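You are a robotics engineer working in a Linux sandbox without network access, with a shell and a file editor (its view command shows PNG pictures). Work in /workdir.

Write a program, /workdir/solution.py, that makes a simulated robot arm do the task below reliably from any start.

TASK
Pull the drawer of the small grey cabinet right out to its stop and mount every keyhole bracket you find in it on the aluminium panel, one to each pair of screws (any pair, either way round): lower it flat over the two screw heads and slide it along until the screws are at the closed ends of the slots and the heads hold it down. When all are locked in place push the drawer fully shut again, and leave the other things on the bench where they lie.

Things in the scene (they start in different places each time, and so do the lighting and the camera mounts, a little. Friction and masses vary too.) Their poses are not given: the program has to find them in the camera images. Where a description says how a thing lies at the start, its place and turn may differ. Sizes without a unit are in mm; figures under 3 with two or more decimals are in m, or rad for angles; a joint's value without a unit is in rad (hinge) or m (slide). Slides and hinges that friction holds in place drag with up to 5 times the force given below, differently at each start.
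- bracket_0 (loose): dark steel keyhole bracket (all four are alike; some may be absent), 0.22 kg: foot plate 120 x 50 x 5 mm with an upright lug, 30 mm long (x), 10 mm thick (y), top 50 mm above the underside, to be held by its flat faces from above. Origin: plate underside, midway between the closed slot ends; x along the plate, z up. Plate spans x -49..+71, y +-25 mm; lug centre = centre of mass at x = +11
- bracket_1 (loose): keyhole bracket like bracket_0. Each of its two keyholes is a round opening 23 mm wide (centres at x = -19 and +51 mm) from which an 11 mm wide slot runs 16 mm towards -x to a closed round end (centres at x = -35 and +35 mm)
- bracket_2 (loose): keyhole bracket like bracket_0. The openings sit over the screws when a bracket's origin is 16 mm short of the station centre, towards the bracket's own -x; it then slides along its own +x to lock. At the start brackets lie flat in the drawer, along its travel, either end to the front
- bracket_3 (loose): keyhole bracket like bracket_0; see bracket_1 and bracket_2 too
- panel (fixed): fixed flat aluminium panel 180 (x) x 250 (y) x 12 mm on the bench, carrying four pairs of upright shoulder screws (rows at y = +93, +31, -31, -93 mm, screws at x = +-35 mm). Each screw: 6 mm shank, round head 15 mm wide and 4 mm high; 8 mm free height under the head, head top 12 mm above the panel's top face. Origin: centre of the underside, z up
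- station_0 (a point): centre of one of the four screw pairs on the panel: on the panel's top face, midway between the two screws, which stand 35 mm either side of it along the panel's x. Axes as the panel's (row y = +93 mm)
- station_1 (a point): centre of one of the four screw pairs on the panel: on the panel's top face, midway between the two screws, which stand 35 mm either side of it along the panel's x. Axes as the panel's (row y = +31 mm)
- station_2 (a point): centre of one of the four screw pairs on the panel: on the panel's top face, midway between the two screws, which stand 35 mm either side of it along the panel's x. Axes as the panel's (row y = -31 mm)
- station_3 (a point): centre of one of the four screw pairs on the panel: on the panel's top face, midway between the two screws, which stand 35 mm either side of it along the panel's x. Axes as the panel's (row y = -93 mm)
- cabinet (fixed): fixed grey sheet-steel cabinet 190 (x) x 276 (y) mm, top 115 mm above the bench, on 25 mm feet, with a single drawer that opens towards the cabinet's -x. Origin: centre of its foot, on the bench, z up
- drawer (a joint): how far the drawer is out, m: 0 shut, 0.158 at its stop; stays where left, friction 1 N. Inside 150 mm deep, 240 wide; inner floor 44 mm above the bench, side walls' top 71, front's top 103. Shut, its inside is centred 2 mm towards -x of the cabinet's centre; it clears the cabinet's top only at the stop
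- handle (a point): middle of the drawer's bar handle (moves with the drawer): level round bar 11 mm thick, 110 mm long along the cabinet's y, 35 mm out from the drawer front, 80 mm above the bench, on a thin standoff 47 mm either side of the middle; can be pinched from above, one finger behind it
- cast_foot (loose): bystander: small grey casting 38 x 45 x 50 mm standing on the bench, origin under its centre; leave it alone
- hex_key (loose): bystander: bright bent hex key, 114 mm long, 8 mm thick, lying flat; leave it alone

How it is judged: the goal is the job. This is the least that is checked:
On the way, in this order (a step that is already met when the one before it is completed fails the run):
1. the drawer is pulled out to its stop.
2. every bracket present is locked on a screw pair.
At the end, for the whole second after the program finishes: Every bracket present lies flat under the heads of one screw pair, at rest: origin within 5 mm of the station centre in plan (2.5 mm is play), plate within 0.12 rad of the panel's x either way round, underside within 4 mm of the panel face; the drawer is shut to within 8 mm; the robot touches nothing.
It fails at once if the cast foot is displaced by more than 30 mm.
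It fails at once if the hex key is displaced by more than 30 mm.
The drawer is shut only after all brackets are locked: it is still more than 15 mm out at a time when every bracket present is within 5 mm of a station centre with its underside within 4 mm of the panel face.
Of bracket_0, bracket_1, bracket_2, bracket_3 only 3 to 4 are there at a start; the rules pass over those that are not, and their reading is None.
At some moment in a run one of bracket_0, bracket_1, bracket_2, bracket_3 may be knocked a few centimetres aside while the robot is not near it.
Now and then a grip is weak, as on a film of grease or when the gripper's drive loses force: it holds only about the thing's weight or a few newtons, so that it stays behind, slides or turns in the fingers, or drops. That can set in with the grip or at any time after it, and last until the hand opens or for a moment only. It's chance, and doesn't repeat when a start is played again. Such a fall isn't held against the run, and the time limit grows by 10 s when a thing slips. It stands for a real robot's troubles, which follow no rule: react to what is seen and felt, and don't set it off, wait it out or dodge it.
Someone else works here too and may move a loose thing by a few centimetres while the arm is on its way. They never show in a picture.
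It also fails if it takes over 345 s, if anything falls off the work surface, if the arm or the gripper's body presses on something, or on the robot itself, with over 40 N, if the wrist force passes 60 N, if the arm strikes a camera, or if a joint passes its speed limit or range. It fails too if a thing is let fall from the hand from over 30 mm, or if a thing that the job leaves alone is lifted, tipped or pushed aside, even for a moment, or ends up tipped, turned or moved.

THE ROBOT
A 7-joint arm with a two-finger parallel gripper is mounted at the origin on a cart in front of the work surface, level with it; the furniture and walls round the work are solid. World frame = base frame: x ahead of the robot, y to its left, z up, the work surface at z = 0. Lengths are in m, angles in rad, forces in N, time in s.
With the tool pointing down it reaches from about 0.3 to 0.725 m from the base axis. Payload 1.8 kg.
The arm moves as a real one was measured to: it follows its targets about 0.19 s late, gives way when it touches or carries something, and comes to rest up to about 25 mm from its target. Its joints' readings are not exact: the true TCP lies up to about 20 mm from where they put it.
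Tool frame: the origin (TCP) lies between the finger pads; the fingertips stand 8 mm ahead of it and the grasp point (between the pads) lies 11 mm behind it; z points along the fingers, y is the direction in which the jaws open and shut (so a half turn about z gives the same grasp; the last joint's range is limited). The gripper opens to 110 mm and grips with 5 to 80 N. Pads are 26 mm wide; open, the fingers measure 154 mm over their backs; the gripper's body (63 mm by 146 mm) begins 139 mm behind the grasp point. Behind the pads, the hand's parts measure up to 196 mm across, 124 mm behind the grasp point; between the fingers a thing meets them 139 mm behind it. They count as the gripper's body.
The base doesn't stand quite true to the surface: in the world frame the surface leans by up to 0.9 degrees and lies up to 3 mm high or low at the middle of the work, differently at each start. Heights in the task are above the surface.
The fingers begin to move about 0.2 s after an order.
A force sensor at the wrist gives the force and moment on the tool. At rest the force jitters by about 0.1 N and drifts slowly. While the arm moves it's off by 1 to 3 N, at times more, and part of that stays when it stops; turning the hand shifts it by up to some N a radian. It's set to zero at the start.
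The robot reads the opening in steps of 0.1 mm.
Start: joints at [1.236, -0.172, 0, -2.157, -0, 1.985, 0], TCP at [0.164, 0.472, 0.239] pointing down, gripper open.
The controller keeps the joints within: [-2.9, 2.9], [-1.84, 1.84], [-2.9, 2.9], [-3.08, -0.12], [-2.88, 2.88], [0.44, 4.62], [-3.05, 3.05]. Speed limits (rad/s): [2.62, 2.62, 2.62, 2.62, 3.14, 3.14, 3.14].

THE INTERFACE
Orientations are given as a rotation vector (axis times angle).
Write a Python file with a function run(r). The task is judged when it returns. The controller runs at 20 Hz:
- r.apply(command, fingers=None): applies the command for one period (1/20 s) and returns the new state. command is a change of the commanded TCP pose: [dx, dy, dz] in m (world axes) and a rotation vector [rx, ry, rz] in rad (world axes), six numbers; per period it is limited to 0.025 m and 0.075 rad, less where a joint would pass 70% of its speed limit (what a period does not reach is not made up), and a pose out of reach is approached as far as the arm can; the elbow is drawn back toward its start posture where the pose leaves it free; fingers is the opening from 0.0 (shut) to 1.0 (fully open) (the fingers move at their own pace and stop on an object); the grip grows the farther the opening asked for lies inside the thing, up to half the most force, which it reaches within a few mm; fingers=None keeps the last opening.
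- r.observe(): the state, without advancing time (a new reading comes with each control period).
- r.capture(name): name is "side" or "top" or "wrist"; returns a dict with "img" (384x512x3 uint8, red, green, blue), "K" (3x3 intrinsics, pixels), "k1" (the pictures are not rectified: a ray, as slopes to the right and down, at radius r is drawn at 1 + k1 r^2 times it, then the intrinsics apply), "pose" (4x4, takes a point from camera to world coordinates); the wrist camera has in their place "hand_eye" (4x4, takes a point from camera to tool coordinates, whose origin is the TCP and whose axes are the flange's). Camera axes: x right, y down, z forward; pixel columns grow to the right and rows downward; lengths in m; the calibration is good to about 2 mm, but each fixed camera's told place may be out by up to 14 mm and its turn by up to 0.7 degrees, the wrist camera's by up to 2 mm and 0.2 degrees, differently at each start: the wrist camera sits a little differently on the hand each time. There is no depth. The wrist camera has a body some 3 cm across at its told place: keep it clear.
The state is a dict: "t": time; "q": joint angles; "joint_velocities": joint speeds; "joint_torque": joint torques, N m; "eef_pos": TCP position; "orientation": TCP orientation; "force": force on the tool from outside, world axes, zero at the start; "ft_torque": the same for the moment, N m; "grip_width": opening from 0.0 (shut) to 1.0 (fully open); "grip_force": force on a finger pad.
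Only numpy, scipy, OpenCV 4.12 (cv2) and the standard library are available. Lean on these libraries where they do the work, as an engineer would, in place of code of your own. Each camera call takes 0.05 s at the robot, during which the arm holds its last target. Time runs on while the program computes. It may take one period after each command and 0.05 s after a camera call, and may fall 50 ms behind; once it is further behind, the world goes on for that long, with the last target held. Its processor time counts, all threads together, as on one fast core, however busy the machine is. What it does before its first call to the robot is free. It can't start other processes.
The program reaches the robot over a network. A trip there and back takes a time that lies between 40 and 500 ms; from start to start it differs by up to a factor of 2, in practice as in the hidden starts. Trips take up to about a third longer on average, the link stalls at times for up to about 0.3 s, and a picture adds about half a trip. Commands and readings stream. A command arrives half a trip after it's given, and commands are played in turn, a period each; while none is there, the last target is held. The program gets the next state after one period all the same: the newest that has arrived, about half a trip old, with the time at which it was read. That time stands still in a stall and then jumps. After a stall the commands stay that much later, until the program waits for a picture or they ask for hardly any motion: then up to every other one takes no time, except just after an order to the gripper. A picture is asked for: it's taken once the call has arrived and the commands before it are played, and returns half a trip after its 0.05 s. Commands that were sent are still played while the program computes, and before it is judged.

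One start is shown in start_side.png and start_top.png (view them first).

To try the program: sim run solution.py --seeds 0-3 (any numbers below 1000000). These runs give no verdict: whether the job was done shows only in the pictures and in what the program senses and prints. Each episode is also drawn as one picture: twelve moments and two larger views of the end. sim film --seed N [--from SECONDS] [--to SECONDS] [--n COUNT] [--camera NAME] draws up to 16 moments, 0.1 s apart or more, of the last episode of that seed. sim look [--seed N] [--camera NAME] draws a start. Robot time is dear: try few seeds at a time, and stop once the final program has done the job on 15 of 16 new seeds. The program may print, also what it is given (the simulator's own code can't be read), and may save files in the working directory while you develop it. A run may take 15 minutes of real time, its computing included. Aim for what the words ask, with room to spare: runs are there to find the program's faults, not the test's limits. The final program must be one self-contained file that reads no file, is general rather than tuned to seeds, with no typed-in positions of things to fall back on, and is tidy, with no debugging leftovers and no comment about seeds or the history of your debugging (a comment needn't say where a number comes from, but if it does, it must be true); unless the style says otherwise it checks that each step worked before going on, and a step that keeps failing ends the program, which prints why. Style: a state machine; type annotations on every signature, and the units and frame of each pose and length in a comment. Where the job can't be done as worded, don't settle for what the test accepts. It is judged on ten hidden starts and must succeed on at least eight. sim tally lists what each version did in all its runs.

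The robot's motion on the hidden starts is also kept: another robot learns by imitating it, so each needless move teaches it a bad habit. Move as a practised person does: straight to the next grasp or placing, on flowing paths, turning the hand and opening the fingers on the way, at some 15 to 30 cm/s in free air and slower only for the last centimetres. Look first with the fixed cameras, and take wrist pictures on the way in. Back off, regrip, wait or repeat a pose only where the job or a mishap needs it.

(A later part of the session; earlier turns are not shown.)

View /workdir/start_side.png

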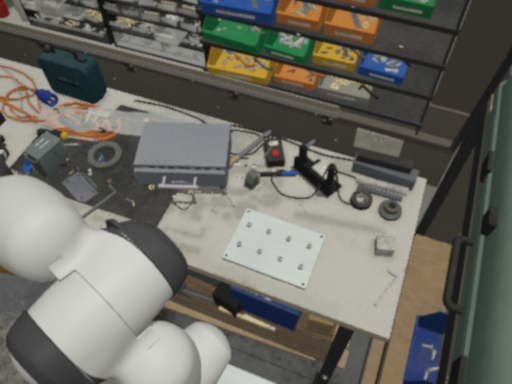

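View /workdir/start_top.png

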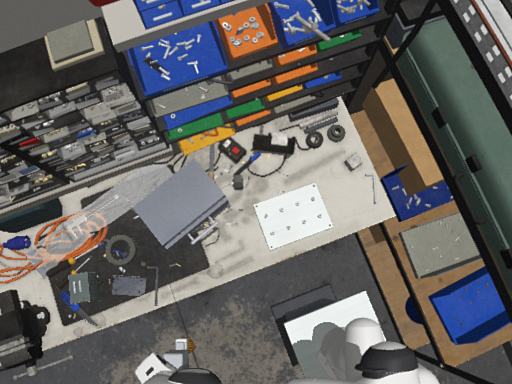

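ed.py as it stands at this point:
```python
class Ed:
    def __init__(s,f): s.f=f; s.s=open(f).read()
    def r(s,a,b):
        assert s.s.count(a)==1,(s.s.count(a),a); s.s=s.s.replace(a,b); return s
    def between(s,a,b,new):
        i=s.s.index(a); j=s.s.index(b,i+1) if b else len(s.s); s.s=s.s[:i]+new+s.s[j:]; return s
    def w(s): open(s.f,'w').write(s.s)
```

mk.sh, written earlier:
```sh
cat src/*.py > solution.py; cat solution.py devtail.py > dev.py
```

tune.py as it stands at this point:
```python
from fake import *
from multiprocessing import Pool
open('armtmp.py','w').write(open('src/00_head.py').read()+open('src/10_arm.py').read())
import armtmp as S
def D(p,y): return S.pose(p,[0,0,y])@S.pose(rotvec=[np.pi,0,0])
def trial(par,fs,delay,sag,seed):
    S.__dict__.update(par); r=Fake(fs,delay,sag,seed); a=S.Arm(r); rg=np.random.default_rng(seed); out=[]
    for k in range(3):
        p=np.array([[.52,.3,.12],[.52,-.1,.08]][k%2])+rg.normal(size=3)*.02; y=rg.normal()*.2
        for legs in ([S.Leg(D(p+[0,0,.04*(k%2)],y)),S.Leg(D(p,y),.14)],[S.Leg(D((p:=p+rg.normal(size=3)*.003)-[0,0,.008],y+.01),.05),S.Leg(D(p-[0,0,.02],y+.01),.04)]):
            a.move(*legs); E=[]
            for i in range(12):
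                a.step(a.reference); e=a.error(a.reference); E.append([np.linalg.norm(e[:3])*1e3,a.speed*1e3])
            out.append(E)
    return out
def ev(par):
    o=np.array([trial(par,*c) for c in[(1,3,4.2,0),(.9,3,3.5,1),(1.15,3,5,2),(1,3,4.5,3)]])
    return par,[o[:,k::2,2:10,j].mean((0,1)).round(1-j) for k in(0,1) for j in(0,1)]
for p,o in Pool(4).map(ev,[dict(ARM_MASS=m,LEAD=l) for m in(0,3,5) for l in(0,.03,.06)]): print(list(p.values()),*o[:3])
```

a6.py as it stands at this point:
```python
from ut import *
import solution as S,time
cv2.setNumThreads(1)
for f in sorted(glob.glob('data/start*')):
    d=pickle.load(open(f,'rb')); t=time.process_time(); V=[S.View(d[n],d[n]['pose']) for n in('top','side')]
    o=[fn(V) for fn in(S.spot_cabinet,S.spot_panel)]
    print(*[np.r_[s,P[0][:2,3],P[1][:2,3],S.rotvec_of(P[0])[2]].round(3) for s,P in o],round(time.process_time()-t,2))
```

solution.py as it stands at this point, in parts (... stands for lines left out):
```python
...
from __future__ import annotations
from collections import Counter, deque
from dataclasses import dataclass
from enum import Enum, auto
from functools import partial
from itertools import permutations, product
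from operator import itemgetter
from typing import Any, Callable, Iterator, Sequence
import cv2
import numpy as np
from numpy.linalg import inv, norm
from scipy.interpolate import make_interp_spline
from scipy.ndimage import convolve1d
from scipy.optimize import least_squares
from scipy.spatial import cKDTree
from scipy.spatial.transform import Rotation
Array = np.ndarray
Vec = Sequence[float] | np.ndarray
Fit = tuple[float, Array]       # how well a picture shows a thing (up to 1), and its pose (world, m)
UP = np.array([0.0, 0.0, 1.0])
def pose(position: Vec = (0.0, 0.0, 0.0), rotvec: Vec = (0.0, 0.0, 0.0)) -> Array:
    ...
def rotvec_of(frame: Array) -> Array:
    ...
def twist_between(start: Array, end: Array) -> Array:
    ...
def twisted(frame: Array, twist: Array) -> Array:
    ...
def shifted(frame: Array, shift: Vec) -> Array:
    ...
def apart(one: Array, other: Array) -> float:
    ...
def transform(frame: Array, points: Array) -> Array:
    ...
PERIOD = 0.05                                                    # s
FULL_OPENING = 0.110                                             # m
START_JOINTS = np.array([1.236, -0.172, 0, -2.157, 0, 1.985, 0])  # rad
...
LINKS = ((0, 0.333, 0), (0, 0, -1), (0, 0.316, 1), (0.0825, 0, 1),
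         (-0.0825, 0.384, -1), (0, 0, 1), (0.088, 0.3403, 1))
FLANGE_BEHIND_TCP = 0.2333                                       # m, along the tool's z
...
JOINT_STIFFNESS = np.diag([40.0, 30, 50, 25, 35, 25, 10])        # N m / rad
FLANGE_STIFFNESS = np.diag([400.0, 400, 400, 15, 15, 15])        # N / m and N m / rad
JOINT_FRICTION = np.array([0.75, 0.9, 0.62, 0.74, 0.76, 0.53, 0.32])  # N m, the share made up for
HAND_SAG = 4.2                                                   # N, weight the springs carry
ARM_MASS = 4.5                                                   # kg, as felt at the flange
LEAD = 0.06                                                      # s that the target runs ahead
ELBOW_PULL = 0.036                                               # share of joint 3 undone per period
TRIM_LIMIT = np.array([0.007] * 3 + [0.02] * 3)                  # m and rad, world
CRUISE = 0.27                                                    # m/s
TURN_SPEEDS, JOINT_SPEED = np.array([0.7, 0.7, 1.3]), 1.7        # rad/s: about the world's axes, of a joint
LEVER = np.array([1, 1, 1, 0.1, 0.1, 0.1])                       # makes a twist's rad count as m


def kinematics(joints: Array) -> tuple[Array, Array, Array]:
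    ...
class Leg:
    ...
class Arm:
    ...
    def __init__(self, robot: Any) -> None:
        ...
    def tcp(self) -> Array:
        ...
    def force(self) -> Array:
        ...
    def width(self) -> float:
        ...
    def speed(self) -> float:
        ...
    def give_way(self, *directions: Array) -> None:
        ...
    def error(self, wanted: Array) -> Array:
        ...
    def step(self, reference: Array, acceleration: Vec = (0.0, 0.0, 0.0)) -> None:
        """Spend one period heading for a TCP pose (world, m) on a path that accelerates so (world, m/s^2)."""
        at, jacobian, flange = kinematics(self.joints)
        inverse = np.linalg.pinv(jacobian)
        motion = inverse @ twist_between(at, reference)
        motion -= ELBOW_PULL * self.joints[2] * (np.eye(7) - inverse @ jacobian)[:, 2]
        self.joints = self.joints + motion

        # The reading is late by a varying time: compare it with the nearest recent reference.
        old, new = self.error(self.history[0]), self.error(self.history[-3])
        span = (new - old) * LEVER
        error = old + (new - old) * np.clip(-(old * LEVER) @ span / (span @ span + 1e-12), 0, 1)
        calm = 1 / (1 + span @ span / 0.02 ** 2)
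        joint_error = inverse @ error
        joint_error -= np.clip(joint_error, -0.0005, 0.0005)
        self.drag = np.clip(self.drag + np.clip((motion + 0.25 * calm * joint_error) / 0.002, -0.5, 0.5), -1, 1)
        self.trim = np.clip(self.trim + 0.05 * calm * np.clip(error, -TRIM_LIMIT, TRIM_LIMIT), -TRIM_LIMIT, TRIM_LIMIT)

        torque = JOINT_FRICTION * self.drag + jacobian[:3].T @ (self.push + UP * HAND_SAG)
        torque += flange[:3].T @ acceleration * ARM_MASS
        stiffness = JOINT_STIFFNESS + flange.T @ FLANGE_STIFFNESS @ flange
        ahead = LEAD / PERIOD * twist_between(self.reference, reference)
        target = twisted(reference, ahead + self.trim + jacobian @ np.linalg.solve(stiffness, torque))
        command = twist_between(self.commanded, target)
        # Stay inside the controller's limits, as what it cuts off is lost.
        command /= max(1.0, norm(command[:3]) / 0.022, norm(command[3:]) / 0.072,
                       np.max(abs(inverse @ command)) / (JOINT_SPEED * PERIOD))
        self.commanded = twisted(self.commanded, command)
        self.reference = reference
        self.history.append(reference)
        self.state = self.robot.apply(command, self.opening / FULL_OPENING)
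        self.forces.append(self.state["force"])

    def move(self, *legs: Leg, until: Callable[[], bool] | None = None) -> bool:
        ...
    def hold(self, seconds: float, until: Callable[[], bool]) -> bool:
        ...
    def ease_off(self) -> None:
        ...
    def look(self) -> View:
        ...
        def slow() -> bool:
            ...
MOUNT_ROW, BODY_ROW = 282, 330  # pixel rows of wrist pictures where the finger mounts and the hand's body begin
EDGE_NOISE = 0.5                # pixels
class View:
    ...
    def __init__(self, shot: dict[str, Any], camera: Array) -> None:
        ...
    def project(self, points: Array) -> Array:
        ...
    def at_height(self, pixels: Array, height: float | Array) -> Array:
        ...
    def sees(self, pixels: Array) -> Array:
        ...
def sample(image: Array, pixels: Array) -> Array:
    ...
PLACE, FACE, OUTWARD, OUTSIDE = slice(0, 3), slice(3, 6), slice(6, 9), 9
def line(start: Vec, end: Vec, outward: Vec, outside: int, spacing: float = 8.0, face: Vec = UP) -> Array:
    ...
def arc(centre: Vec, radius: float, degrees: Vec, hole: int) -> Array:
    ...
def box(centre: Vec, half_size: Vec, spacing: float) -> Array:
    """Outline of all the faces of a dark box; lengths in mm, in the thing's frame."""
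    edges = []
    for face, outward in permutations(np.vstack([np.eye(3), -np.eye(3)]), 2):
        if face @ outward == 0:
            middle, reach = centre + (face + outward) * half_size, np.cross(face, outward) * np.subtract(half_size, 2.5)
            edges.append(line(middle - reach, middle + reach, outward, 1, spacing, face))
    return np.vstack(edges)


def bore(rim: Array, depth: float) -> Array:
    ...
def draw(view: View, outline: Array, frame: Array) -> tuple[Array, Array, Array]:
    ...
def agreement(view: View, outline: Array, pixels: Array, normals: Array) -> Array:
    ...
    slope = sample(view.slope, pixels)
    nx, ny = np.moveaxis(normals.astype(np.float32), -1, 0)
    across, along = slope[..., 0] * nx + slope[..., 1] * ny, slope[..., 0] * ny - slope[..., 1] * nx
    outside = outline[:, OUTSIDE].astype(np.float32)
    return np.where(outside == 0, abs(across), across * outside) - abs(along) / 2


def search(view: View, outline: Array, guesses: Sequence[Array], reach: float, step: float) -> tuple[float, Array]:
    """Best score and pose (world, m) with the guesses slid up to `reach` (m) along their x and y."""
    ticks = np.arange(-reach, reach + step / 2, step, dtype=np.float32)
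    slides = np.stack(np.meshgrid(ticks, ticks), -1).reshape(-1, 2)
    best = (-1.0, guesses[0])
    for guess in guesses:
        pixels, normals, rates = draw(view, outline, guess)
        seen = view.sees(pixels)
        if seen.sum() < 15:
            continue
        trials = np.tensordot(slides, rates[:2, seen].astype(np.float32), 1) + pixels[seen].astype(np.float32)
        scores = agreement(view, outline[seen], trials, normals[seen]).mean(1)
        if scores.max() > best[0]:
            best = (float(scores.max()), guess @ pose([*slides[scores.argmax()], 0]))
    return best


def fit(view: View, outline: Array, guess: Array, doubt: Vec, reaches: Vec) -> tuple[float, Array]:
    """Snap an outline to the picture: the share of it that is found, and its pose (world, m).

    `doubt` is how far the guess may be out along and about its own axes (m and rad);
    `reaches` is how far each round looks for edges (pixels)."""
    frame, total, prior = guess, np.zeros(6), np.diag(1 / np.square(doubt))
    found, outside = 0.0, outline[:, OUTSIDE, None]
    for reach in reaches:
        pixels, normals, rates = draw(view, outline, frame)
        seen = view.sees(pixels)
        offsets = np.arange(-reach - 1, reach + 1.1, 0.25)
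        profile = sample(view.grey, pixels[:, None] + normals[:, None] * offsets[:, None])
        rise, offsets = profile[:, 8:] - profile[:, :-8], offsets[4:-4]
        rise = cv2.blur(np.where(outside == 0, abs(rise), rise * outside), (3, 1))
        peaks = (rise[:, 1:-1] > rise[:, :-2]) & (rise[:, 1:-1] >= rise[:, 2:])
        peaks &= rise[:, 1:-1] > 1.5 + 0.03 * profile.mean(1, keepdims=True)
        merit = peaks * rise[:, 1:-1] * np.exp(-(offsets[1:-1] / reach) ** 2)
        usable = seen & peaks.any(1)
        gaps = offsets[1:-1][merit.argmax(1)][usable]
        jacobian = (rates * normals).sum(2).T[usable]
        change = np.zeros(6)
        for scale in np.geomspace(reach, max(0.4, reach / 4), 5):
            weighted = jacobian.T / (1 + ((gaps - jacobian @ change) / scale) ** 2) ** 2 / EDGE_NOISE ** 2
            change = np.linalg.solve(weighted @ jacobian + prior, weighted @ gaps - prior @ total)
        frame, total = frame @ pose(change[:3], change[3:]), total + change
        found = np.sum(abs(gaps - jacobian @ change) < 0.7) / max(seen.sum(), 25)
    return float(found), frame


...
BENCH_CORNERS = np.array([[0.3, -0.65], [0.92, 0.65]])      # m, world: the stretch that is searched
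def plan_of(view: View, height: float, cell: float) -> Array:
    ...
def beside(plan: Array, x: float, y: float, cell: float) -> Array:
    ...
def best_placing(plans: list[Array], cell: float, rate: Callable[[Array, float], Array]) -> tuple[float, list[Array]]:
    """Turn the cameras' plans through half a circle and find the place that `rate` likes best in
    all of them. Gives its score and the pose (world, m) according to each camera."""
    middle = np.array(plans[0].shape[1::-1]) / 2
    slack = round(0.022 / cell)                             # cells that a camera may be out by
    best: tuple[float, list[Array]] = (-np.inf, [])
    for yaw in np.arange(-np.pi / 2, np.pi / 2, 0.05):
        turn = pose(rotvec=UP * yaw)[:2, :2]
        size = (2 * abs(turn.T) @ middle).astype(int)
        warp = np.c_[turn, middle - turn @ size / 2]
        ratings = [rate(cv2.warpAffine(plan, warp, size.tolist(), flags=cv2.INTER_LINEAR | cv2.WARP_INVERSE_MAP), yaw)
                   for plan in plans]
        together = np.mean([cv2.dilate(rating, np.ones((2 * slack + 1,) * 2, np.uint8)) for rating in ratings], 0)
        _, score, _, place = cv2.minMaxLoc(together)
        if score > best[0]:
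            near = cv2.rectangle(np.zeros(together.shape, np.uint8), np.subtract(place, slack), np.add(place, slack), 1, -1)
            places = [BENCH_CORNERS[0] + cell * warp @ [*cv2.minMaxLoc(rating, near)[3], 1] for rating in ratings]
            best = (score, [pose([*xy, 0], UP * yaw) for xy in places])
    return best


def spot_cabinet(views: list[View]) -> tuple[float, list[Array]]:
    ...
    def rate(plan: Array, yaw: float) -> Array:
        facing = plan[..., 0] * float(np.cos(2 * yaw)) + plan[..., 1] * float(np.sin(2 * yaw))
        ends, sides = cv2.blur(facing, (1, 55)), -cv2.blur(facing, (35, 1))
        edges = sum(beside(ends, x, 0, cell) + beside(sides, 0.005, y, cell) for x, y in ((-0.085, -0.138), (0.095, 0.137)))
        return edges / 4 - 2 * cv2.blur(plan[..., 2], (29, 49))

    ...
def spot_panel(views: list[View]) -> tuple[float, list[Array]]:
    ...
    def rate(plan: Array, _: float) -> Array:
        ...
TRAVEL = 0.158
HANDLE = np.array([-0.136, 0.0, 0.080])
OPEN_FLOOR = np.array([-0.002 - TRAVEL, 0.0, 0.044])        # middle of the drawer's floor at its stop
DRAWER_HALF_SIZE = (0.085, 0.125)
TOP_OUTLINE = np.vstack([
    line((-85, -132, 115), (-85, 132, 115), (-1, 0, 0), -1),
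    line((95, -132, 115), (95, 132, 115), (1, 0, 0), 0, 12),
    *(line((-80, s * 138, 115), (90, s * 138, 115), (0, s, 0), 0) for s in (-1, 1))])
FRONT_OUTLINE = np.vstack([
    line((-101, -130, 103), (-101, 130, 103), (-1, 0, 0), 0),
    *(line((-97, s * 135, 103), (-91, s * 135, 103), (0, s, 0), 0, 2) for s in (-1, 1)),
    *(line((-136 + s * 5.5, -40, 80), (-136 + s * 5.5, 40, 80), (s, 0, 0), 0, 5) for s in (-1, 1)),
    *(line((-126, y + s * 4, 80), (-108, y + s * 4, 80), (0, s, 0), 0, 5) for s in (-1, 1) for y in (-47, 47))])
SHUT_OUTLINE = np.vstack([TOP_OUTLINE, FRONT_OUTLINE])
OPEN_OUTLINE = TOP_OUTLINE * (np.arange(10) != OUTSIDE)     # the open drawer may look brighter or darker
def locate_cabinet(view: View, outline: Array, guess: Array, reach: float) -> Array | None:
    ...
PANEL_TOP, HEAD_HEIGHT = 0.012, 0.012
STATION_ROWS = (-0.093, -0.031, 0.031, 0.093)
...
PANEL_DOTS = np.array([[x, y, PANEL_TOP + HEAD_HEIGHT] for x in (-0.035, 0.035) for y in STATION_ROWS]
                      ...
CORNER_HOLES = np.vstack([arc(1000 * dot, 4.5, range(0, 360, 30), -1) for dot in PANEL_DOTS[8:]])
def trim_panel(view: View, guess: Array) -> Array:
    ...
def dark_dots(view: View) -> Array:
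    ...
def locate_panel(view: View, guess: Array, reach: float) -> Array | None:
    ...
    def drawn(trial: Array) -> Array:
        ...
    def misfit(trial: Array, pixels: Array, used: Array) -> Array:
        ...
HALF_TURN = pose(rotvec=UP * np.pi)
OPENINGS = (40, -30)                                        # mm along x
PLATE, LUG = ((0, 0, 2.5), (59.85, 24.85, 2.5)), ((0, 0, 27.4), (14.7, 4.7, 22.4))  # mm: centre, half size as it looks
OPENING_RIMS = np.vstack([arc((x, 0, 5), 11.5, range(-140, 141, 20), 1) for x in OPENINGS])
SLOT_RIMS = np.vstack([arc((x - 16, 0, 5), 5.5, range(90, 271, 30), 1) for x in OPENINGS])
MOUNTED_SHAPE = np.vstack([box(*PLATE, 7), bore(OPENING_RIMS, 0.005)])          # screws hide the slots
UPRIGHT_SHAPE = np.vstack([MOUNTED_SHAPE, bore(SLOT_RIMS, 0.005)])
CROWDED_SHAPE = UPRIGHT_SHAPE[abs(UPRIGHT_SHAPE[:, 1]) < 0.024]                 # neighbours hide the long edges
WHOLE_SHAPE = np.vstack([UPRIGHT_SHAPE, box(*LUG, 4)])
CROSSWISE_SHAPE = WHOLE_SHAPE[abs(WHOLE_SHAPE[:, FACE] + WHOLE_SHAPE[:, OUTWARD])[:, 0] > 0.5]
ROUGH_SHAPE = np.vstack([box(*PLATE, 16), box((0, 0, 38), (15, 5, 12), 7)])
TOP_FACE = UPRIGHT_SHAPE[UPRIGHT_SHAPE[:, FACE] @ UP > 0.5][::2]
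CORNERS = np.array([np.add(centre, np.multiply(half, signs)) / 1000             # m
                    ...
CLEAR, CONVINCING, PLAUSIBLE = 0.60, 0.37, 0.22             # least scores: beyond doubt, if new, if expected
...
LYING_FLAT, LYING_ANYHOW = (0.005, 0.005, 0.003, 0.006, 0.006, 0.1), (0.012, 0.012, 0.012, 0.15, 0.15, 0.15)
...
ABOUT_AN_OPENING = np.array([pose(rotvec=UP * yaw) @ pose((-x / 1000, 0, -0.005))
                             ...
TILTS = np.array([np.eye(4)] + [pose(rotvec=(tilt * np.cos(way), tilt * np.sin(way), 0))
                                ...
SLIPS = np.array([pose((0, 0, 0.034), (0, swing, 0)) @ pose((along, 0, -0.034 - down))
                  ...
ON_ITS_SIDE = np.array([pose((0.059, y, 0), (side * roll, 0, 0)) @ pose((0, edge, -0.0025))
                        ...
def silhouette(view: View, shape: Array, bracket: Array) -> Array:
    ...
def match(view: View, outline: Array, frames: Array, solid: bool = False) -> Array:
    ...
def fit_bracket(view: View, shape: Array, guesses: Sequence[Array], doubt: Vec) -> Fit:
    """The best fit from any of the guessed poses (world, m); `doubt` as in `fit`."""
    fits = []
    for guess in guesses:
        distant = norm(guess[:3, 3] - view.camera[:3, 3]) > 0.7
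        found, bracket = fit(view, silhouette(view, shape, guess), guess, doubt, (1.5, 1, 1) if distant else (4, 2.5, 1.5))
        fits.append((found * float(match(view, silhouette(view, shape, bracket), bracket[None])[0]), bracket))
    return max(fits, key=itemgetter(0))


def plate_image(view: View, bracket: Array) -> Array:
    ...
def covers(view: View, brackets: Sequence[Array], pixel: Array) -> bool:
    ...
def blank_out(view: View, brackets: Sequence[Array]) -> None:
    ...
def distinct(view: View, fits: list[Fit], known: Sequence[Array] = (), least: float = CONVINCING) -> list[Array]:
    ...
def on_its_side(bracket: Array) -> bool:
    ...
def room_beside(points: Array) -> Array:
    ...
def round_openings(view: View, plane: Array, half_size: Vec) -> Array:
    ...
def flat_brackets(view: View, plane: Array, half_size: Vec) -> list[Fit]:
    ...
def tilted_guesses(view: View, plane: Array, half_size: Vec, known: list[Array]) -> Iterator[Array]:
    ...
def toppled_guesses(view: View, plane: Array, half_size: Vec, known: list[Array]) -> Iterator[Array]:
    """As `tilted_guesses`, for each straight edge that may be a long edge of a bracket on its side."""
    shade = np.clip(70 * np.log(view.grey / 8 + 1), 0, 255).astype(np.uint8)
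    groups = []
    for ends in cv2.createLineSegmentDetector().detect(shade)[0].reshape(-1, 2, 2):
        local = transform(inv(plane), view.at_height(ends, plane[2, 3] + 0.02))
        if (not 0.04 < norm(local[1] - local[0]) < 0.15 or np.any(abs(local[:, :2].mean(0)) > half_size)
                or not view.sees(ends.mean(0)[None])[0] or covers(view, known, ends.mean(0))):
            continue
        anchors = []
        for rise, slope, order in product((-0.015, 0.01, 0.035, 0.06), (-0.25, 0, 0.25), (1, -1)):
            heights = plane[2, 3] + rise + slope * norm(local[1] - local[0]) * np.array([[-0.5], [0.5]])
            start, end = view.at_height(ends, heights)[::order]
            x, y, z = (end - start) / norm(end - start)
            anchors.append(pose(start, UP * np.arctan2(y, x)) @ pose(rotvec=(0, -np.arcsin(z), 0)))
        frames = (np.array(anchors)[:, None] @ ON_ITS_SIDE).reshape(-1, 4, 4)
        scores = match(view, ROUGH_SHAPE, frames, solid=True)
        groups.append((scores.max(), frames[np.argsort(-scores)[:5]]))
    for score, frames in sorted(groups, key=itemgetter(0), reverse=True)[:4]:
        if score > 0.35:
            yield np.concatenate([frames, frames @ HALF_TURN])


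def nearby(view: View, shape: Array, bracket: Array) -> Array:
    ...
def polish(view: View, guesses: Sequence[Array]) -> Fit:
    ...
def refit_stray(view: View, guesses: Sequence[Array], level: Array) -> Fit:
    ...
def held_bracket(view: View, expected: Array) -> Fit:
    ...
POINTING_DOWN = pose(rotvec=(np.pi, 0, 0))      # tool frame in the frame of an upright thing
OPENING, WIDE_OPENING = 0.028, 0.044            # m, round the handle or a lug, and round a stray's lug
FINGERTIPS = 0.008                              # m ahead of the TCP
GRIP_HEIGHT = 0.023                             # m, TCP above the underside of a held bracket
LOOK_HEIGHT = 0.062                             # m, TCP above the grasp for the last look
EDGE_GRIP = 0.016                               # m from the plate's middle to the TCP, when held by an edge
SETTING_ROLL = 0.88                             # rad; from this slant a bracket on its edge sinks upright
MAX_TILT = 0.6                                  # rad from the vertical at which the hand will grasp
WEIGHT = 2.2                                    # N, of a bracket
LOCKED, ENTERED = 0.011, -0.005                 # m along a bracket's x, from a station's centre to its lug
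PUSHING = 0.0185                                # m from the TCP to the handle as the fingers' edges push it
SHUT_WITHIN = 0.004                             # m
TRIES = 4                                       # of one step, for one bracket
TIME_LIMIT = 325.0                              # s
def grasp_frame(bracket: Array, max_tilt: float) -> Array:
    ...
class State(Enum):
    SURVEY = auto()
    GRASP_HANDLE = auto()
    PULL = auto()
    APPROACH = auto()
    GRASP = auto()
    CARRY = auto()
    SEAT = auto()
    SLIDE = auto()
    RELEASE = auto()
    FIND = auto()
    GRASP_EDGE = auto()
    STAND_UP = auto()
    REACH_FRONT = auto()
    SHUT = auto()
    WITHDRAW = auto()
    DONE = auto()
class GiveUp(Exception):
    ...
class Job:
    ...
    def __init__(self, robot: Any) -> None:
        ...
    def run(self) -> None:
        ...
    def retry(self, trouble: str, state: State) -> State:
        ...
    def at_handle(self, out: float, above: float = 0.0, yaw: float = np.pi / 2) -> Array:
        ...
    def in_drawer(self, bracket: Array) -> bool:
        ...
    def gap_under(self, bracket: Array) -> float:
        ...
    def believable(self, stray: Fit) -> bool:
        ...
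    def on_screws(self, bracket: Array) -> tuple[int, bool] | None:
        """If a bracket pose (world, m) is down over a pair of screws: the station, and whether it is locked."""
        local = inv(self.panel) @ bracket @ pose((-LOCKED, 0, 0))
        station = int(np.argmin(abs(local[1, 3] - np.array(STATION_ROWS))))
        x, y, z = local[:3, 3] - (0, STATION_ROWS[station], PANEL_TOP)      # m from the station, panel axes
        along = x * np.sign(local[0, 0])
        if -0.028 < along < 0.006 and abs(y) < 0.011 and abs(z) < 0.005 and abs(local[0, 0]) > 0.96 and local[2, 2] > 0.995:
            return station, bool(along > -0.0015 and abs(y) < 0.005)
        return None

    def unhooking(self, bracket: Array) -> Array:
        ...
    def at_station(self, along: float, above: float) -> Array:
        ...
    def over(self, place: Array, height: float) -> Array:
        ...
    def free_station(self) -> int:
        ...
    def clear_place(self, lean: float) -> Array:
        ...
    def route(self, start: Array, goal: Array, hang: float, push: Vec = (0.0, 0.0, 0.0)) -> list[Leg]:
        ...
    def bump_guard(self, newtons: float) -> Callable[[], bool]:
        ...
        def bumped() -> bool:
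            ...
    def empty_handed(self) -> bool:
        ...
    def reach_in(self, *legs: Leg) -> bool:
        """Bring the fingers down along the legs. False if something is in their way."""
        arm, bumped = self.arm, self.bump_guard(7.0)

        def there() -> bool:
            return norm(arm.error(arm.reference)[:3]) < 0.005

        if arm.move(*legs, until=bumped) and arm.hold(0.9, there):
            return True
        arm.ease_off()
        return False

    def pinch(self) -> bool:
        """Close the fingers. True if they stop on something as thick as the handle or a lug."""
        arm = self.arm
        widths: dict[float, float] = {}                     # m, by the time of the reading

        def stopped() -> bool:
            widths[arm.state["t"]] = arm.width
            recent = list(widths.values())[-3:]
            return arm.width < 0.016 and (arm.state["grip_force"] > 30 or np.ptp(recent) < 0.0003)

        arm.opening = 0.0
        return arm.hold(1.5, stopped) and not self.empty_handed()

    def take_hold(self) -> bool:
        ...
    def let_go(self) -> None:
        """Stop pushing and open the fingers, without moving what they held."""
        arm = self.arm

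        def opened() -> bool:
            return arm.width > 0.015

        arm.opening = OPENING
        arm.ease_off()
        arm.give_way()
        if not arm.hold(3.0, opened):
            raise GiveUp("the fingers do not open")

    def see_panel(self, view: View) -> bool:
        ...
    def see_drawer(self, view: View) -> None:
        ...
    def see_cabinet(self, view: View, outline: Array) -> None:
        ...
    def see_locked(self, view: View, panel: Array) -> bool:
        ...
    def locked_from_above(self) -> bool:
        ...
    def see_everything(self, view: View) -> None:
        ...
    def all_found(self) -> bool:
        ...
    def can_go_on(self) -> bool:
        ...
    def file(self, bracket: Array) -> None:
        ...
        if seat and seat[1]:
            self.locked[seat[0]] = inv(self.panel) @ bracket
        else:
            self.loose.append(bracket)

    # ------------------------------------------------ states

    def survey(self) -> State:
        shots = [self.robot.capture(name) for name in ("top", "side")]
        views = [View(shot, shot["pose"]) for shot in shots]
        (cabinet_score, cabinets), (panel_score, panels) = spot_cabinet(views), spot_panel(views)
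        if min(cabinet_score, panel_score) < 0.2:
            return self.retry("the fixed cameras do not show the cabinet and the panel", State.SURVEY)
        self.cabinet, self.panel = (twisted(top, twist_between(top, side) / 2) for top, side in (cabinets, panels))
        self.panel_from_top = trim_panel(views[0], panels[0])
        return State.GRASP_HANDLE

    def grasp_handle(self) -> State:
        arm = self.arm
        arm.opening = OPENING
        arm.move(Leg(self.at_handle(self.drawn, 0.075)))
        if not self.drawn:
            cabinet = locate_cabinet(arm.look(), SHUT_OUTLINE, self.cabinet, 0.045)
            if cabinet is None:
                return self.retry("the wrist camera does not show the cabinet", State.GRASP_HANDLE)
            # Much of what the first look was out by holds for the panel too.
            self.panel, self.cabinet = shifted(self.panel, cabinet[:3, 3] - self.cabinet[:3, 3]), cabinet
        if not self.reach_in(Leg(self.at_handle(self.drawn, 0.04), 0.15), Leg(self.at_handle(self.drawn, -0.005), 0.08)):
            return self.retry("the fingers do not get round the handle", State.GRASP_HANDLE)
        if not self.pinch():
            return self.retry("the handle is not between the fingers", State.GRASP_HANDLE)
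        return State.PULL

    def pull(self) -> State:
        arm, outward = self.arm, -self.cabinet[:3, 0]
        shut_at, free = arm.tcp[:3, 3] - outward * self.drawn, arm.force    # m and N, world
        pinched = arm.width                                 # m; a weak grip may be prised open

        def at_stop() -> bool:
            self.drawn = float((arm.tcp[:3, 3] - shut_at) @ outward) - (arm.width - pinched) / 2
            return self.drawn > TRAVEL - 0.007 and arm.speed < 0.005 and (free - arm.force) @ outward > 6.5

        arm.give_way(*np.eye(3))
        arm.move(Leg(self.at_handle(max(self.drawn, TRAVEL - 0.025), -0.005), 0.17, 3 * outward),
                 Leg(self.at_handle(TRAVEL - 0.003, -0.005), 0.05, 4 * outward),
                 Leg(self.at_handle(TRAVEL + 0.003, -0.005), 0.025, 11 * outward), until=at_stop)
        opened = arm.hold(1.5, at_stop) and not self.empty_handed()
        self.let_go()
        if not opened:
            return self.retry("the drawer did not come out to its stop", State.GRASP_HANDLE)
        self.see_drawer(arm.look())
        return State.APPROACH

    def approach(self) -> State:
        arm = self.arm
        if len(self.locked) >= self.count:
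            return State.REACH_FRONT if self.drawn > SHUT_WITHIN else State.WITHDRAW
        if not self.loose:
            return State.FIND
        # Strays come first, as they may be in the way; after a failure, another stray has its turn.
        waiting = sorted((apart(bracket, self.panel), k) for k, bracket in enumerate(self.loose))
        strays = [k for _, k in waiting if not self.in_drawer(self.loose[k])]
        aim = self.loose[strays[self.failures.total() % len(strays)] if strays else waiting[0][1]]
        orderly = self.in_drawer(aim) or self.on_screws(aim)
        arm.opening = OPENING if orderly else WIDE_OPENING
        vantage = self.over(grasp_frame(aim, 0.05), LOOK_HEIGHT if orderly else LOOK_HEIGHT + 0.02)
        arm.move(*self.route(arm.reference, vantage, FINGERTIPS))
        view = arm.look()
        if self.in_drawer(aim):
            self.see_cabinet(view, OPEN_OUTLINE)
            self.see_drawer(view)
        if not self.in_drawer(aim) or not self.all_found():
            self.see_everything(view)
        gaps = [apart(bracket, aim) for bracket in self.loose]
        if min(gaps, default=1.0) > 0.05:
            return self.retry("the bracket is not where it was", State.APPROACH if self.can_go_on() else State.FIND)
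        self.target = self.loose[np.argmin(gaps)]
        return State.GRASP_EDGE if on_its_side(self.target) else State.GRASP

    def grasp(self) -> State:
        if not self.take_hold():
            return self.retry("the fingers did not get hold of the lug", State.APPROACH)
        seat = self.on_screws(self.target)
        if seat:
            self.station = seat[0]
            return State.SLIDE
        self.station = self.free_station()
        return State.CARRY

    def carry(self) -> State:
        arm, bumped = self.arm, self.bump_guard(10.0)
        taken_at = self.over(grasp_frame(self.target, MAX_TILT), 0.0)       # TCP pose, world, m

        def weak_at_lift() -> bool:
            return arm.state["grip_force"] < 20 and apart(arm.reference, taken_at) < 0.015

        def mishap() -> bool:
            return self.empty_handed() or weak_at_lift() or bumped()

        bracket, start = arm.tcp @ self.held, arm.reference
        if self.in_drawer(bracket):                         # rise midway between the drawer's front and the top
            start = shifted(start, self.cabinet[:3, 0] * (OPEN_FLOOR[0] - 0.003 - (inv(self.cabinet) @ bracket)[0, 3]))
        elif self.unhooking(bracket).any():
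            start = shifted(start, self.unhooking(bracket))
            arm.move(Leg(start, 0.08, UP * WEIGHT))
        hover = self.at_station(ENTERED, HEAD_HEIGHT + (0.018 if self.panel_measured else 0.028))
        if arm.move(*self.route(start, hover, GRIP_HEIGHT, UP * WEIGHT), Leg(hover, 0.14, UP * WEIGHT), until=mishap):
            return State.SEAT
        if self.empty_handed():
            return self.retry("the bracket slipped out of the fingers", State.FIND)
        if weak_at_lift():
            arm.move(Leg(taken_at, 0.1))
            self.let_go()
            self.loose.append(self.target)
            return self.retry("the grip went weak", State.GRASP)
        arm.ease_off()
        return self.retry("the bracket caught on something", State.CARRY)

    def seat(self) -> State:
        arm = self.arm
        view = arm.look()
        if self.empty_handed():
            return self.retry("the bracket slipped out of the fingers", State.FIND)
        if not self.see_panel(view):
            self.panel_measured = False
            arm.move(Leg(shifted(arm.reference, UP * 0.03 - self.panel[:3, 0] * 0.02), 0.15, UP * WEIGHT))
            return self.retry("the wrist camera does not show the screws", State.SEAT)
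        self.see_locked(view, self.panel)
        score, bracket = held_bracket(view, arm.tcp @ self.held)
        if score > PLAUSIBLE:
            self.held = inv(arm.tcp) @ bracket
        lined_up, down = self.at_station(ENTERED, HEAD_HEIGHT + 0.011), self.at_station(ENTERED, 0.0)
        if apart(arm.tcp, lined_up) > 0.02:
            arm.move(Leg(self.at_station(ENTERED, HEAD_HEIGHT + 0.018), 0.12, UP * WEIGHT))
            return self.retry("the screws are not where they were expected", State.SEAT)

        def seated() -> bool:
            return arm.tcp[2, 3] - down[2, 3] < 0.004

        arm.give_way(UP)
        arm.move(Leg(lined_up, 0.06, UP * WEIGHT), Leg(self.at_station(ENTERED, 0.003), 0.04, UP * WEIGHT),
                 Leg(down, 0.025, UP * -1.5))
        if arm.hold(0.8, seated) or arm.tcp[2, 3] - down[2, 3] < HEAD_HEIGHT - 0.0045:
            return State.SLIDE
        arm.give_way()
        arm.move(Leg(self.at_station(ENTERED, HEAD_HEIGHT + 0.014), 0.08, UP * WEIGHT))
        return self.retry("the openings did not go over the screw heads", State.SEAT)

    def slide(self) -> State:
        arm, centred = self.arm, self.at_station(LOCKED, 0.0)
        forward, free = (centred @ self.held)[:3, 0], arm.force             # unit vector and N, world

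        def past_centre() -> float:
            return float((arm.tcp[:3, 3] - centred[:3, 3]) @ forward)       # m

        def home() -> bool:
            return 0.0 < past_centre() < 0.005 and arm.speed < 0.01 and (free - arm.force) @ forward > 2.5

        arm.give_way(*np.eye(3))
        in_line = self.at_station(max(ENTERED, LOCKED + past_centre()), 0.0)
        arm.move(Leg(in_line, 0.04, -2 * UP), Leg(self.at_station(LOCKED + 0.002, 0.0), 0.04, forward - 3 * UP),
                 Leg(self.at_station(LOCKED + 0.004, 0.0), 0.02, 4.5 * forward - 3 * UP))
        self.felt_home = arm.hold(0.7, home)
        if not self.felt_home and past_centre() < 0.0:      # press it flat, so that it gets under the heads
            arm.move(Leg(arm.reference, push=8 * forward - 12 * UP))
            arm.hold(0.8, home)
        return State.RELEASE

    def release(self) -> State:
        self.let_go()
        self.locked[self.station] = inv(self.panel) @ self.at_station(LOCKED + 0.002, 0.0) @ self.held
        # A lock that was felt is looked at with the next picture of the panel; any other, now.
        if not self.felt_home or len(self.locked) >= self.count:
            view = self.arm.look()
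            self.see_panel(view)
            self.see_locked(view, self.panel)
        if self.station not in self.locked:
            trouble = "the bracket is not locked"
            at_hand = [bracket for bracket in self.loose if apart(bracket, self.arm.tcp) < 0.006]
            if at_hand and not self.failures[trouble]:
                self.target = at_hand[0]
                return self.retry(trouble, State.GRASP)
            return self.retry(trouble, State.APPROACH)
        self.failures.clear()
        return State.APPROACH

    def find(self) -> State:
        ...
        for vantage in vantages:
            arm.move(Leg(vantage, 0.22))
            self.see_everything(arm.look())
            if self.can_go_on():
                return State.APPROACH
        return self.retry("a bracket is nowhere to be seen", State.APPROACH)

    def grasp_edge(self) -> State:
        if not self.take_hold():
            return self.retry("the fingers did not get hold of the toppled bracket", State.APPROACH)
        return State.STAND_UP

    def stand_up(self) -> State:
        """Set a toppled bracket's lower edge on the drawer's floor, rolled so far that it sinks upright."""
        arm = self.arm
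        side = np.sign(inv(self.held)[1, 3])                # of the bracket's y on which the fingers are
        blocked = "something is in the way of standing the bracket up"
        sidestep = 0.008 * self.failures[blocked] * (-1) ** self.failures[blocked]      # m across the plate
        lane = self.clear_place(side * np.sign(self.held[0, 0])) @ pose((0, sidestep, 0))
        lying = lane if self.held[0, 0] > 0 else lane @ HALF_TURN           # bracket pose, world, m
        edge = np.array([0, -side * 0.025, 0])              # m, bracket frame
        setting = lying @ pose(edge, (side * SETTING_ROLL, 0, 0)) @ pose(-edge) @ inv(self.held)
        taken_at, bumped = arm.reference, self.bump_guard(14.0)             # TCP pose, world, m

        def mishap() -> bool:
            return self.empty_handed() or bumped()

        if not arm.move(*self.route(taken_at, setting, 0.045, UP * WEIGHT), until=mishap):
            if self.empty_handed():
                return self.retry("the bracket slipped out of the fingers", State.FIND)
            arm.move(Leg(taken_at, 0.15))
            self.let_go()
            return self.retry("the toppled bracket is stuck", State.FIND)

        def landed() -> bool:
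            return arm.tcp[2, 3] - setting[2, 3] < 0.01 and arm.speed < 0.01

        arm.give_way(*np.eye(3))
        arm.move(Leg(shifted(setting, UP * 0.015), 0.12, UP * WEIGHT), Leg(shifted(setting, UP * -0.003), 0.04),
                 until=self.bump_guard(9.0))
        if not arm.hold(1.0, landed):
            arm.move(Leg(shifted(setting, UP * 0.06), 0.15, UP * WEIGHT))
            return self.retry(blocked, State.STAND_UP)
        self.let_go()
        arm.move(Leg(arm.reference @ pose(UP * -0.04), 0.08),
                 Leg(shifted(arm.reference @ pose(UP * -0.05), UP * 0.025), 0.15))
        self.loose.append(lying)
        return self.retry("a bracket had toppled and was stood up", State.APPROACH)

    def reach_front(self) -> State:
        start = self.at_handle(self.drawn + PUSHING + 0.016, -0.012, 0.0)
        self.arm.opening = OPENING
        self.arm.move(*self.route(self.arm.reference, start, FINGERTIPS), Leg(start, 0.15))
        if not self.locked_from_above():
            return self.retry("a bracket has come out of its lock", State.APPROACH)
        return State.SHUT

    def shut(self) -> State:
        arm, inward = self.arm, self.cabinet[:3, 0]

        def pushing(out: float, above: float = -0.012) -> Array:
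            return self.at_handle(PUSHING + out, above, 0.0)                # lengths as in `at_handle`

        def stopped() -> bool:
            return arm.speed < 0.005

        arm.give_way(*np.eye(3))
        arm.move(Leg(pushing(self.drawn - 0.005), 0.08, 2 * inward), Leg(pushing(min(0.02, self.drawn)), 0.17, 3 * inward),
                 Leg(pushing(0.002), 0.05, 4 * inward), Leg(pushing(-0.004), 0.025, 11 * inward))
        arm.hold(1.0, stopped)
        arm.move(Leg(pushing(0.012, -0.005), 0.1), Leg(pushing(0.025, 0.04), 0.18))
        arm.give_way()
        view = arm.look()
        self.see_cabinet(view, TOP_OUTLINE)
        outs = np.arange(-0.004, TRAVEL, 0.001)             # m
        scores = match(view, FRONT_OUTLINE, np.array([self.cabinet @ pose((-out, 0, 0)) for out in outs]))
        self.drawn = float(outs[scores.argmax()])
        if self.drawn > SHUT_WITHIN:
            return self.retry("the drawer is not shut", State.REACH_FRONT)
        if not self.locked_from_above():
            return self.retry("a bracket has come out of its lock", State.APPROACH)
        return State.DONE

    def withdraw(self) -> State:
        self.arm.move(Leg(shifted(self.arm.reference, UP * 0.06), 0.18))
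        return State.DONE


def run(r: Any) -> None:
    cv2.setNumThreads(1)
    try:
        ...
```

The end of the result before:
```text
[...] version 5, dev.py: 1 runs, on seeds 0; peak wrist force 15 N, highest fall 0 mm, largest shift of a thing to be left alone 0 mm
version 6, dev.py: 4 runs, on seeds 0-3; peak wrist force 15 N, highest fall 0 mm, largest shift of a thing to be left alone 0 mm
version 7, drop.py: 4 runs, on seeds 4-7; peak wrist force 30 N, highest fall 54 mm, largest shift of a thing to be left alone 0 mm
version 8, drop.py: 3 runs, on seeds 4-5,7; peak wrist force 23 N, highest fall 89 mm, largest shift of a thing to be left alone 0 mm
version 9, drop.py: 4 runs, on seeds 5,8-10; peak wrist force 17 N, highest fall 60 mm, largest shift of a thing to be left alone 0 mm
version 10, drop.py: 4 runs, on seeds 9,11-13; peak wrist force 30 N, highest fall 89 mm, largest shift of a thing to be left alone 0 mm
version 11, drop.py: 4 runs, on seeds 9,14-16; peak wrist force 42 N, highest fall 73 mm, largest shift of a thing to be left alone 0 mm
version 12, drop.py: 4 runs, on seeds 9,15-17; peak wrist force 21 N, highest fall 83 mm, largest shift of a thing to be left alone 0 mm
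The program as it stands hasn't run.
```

```bash
cd /workdir && cp solution.py keep/solution_before_tidy.py && cat > fix_tidy.py <<'EOF'
from ed import *
(Ed('src/10_arm.py')
.r('''TRIM_LIMIT = np.array''','''FRICTION_STROKE, DEAD_BAND = 0.002, 0.0005                       # rad: to reverse the friction, error let be
URGE_GAIN, TRIM_GAIN = 0.25, 0.05                                # shares of the error acted on per period
TRIM_LIMIT = np.array''')
.r('''        calm = 1 / (1 + span @ span / 0.02 ** 2)
        joint_error = inverse @ error
        joint_error -= np.clip(joint_error, -0.0005, 0.0005)
        self.drag = np.clip(self.drag + np.clip((motion + 0.25 * calm * joint_error) / 0.002, -0.5, 0.5), -1, 1)
        self.trim = np.clip(self.trim + 0.05 * calm * np.clip(error, -TRIM_LIMIT, TRIM_LIMIT), -TRIM_LIMIT, TRIM_LIMIT)
''','''        calm = 1 / (1 + span @ span / 0.02 ** 2)    # fades the corrections out in fast moves
        joint_error = inverse @ error
        joint_error -= np.clip(joint_error, -DEAD_BAND, DEAD_BAND)
        urge = (motion + URGE_GAIN * calm * joint_error) / FRICTION_STROKE
        self.drag = np.clip(self.drag + np.clip(urge, -0.5, 0.5), -1, 1)
        learnt = TRIM_GAIN * calm * np.clip(error, -TRIM_LIMIT, TRIM_LIMIT)
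        self.trim = np.clip(self.trim + learnt, -TRIM_LIMIT, TRIM_LIMIT)
''').w())
(Ed('src/20_view.py')
.r('''            middle, reach = centre + (face + outward) * half_size, np.cross(face, outward) * np.subtract(half_size, 2.5)
''','''            middle = centre + (face + outward) * half_size
            reach = np.cross(face, outward) * np.subtract(half_size, 2.5)
''')
.r('reach: float, step: float) -> tuple[float, Array]:','reach: float, step: float) -> Fit:')
.r('doubt: Vec, reaches: Vec) -> tuple[float, Array]:','doubt: Vec, reaches: Vec) -> Fit:').w())
(Ed('src/30_cab.py')
.r('''            near = cv2.rectangle(np.zeros(together.shape, np.uint8), np.subtract(place, slack), np.add(place, slack), 1, -1)
''','''            near = np.zeros(together.shape, np.uint8)
            cv2.rectangle(near, np.subtract(place, slack), np.add(place, slack), 1, -1)
''')
.r('''        edges = sum(beside(ends, x, 0, cell) + beside(sides, 0.005, y, cell) for x, y in ((-0.085, -0.138), (0.095, 0.137)))
''','''        edges = sum(beside(ends, x, 0, cell) + beside(sides, 0.005, y, cell)
                    for x, y in ((-0.085, -0.138), (0.095, 0.137)))        # m, cabinet frame
''').w())
(Ed('src/40_things.py')
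.r('''        distant = norm(guess[:3, 3] - view.camera[:3, 3]) > 0.7
        found, bracket = fit(view, silhouette(view, shape, guess), guess, doubt, (1.5, 1, 1) if distant else (4, 2.5, 1.5))
''','''        reaches = (1.5, 1, 1) if norm(guess[:3, 3] - view.camera[:3, 3]) > 0.7 else (4, 2.5, 1.5)  # pixels
        found, bracket = fit(view, silhouette(view, shape, guess), guess, doubt, reaches)
''')
.r('''    groups = []
    for ends in cv2.createLineSegmentDetector().detect(shade)[0].reshape(-1, 2, 2):
''','''    segments, groups = cv2.createLineSegmentDetector().detect(shade)[0], []
    if segments is None:
        return
    for ends in segments.reshape(-1, 2, 2):
''').w())
(Ed('src/50_job.py')
.r('''        if -0.028 < along < 0.006 and abs(y) < 0.011 and abs(z) < 0.005 and abs(local[0, 0]) > 0.96 and local[2, 2] > 0.995:
''','''        square = abs(local[0, 0]) > 0.96 and local[2, 2] > 0.995
        if square and -0.028 < along < 0.006 and abs(y) < 0.011 and abs(z) < 0.005:
''')
.r('''True if they stop on something as thick as the handle or a lug."""''','''True if they stop on something no thicker than the handle or a lug."""''')
.r('''    def survey(self) -> State:
''','''    def survey(self) -> State:
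        """Find the cabinet and the panel with the fixed cameras."""
''')
.r('''    def grasp_handle(self) -> State:
''','''    def grasp_handle(self) -> State:
        """Measure the cabinet on the way in, and pinch the handle from above."""
''')
.r("        if not self.drawn:\n","        if self.drawn < SHUT_WITHIN:\n")
.r('''        if not self.reach_in(Leg(self.at_handle(self.drawn, 0.04), 0.15), Leg(self.at_handle(self.drawn, -0.005), 0.08)):
''','''        if not self.reach_in(Leg(self.at_handle(self.drawn, 0.04), 0.15),
                             Leg(self.at_handle(self.drawn, -0.005), 0.08)):
''')
.r('''    def pull(self) -> State:
''','''    def pull(self) -> State:
        """Pull the drawer until its stop is felt, and count the brackets."""
''')
.r('''    def approach(self) -> State:
''','''    def approach(self) -> State:
        """Choose the next bracket, go above it and measure it."""
''')
.r('''    def grasp(self) -> State:
''','''    def grasp(self) -> State:
        """Take the bracket by its lug. One that is already over its screws only needs sliding."""
''')
.r('''    def carry(self) -> State:
''','''    def carry(self) -> State:
        """Take the bracket to just above its screws, feeling for slips and snags."""
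''')
.r('''            arm.move(Leg(taken_at, 0.1))
            self.let_go()
''','''            self.reach_in(Leg(taken_at, 0.1))
            self.let_go()
''')
.r('''            arm.move(Leg(taken_at, 0.15))
            self.let_go()
''','''            arm.ease_off()
            self.reach_in(Leg(taken_at, 0.15))
            self.let_go()
''')
.r('''    def seat(self) -> State:
''','''    def seat(self) -> State:
        """Measure the screws and the held bracket in one picture, and lower it over the heads."""
''')
.r('''    def slide(self) -> State:
''','''    def slide(self) -> State:
        """Slide the bracket until the screws are felt at the ends of its slots."""
''')
.r('''    def release(self) -> State:
''','''    def release(self) -> State:
        """Let go of the bracket and check that it is locked."""
''')
.r('''    def grasp_edge(self) -> State:
''','''    def grasp_edge(self) -> State:
        """Take a toppled bracket by the upper edge of its plate."""
''')
.r('''"""Set a toppled bracket's lower edge on the drawer's floor, rolled so far that it sinks upright."""''','''"""Set a toppled bracket down on its lower edge, rolled so far that it sinks upright."""''')
.r('''    def reach_front(self) -> State:
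''','''    def reach_front(self) -> State:
        """Go in front of the handle, and check that every bracket is still locked."""
''')
.r('''    def shut(self) -> State:
''','''    def shut(self) -> State:
        """Push the drawer home with the fingers' edges, then check it and the brackets."""
''')
.r('''        arm.move(Leg(pushing(self.drawn - 0.005), 0.08, 2 * inward), Leg(pushing(min(0.02, self.drawn)), 0.17, 3 * inward),
''','''        arm.move(Leg(pushing(self.drawn - 0.005), 0.08, 2 * inward),
                 Leg(pushing(min(0.02, self.drawn)), 0.17, 3 * inward),
''')
.r('''    def withdraw(self) -> State:
''','''    def withdraw(self) -> State:
        """Lift the hand off a bracket that had to be locked again after the drawer was shut."""
''')
.w())
EOF
python3 fix_tidy.py && sh mk.sh && awk 'length>120' solution.py; python3 - <<'EOF'
import ast,re
s=open('/workdir/solution.py').read(); t=ast.parse(s)
for n in ast.walk(t):
    if isinstance(n,ast.Lambda): print('lambda',n.lineno)
    if isinstance(n,ast.FunctionDef):
        if n.returns is None: print('noret',n.name)
        for a in n.args.args+n.args.kwonlyargs+([n.args.vararg] if n.args.vararg else []):
            if a.annotation is None and a.arg!='self': print('noann',n.name,a.arg)
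names=set()
for n in ast.walk(t):
    if isinstance(n,(ast.FunctionDef,ast.ClassDef)): names.add(n.name)
    if isinstance(n,ast.Name) and isinstance(n.ctx,ast.Store): names.add(n.id)
    if isinstance(n,(ast.Import,ast.ImportFrom)): names|={a.asname or a.name for a in n.names}
print([k for k in names if len(re.findall(r'\b'+re.escape(k)+r'\b',s))<2])
EOF
grep -n -i "seed\|debug\|todo" solution.py; python3 -c "import solution"
```

```text
['annotations']
```

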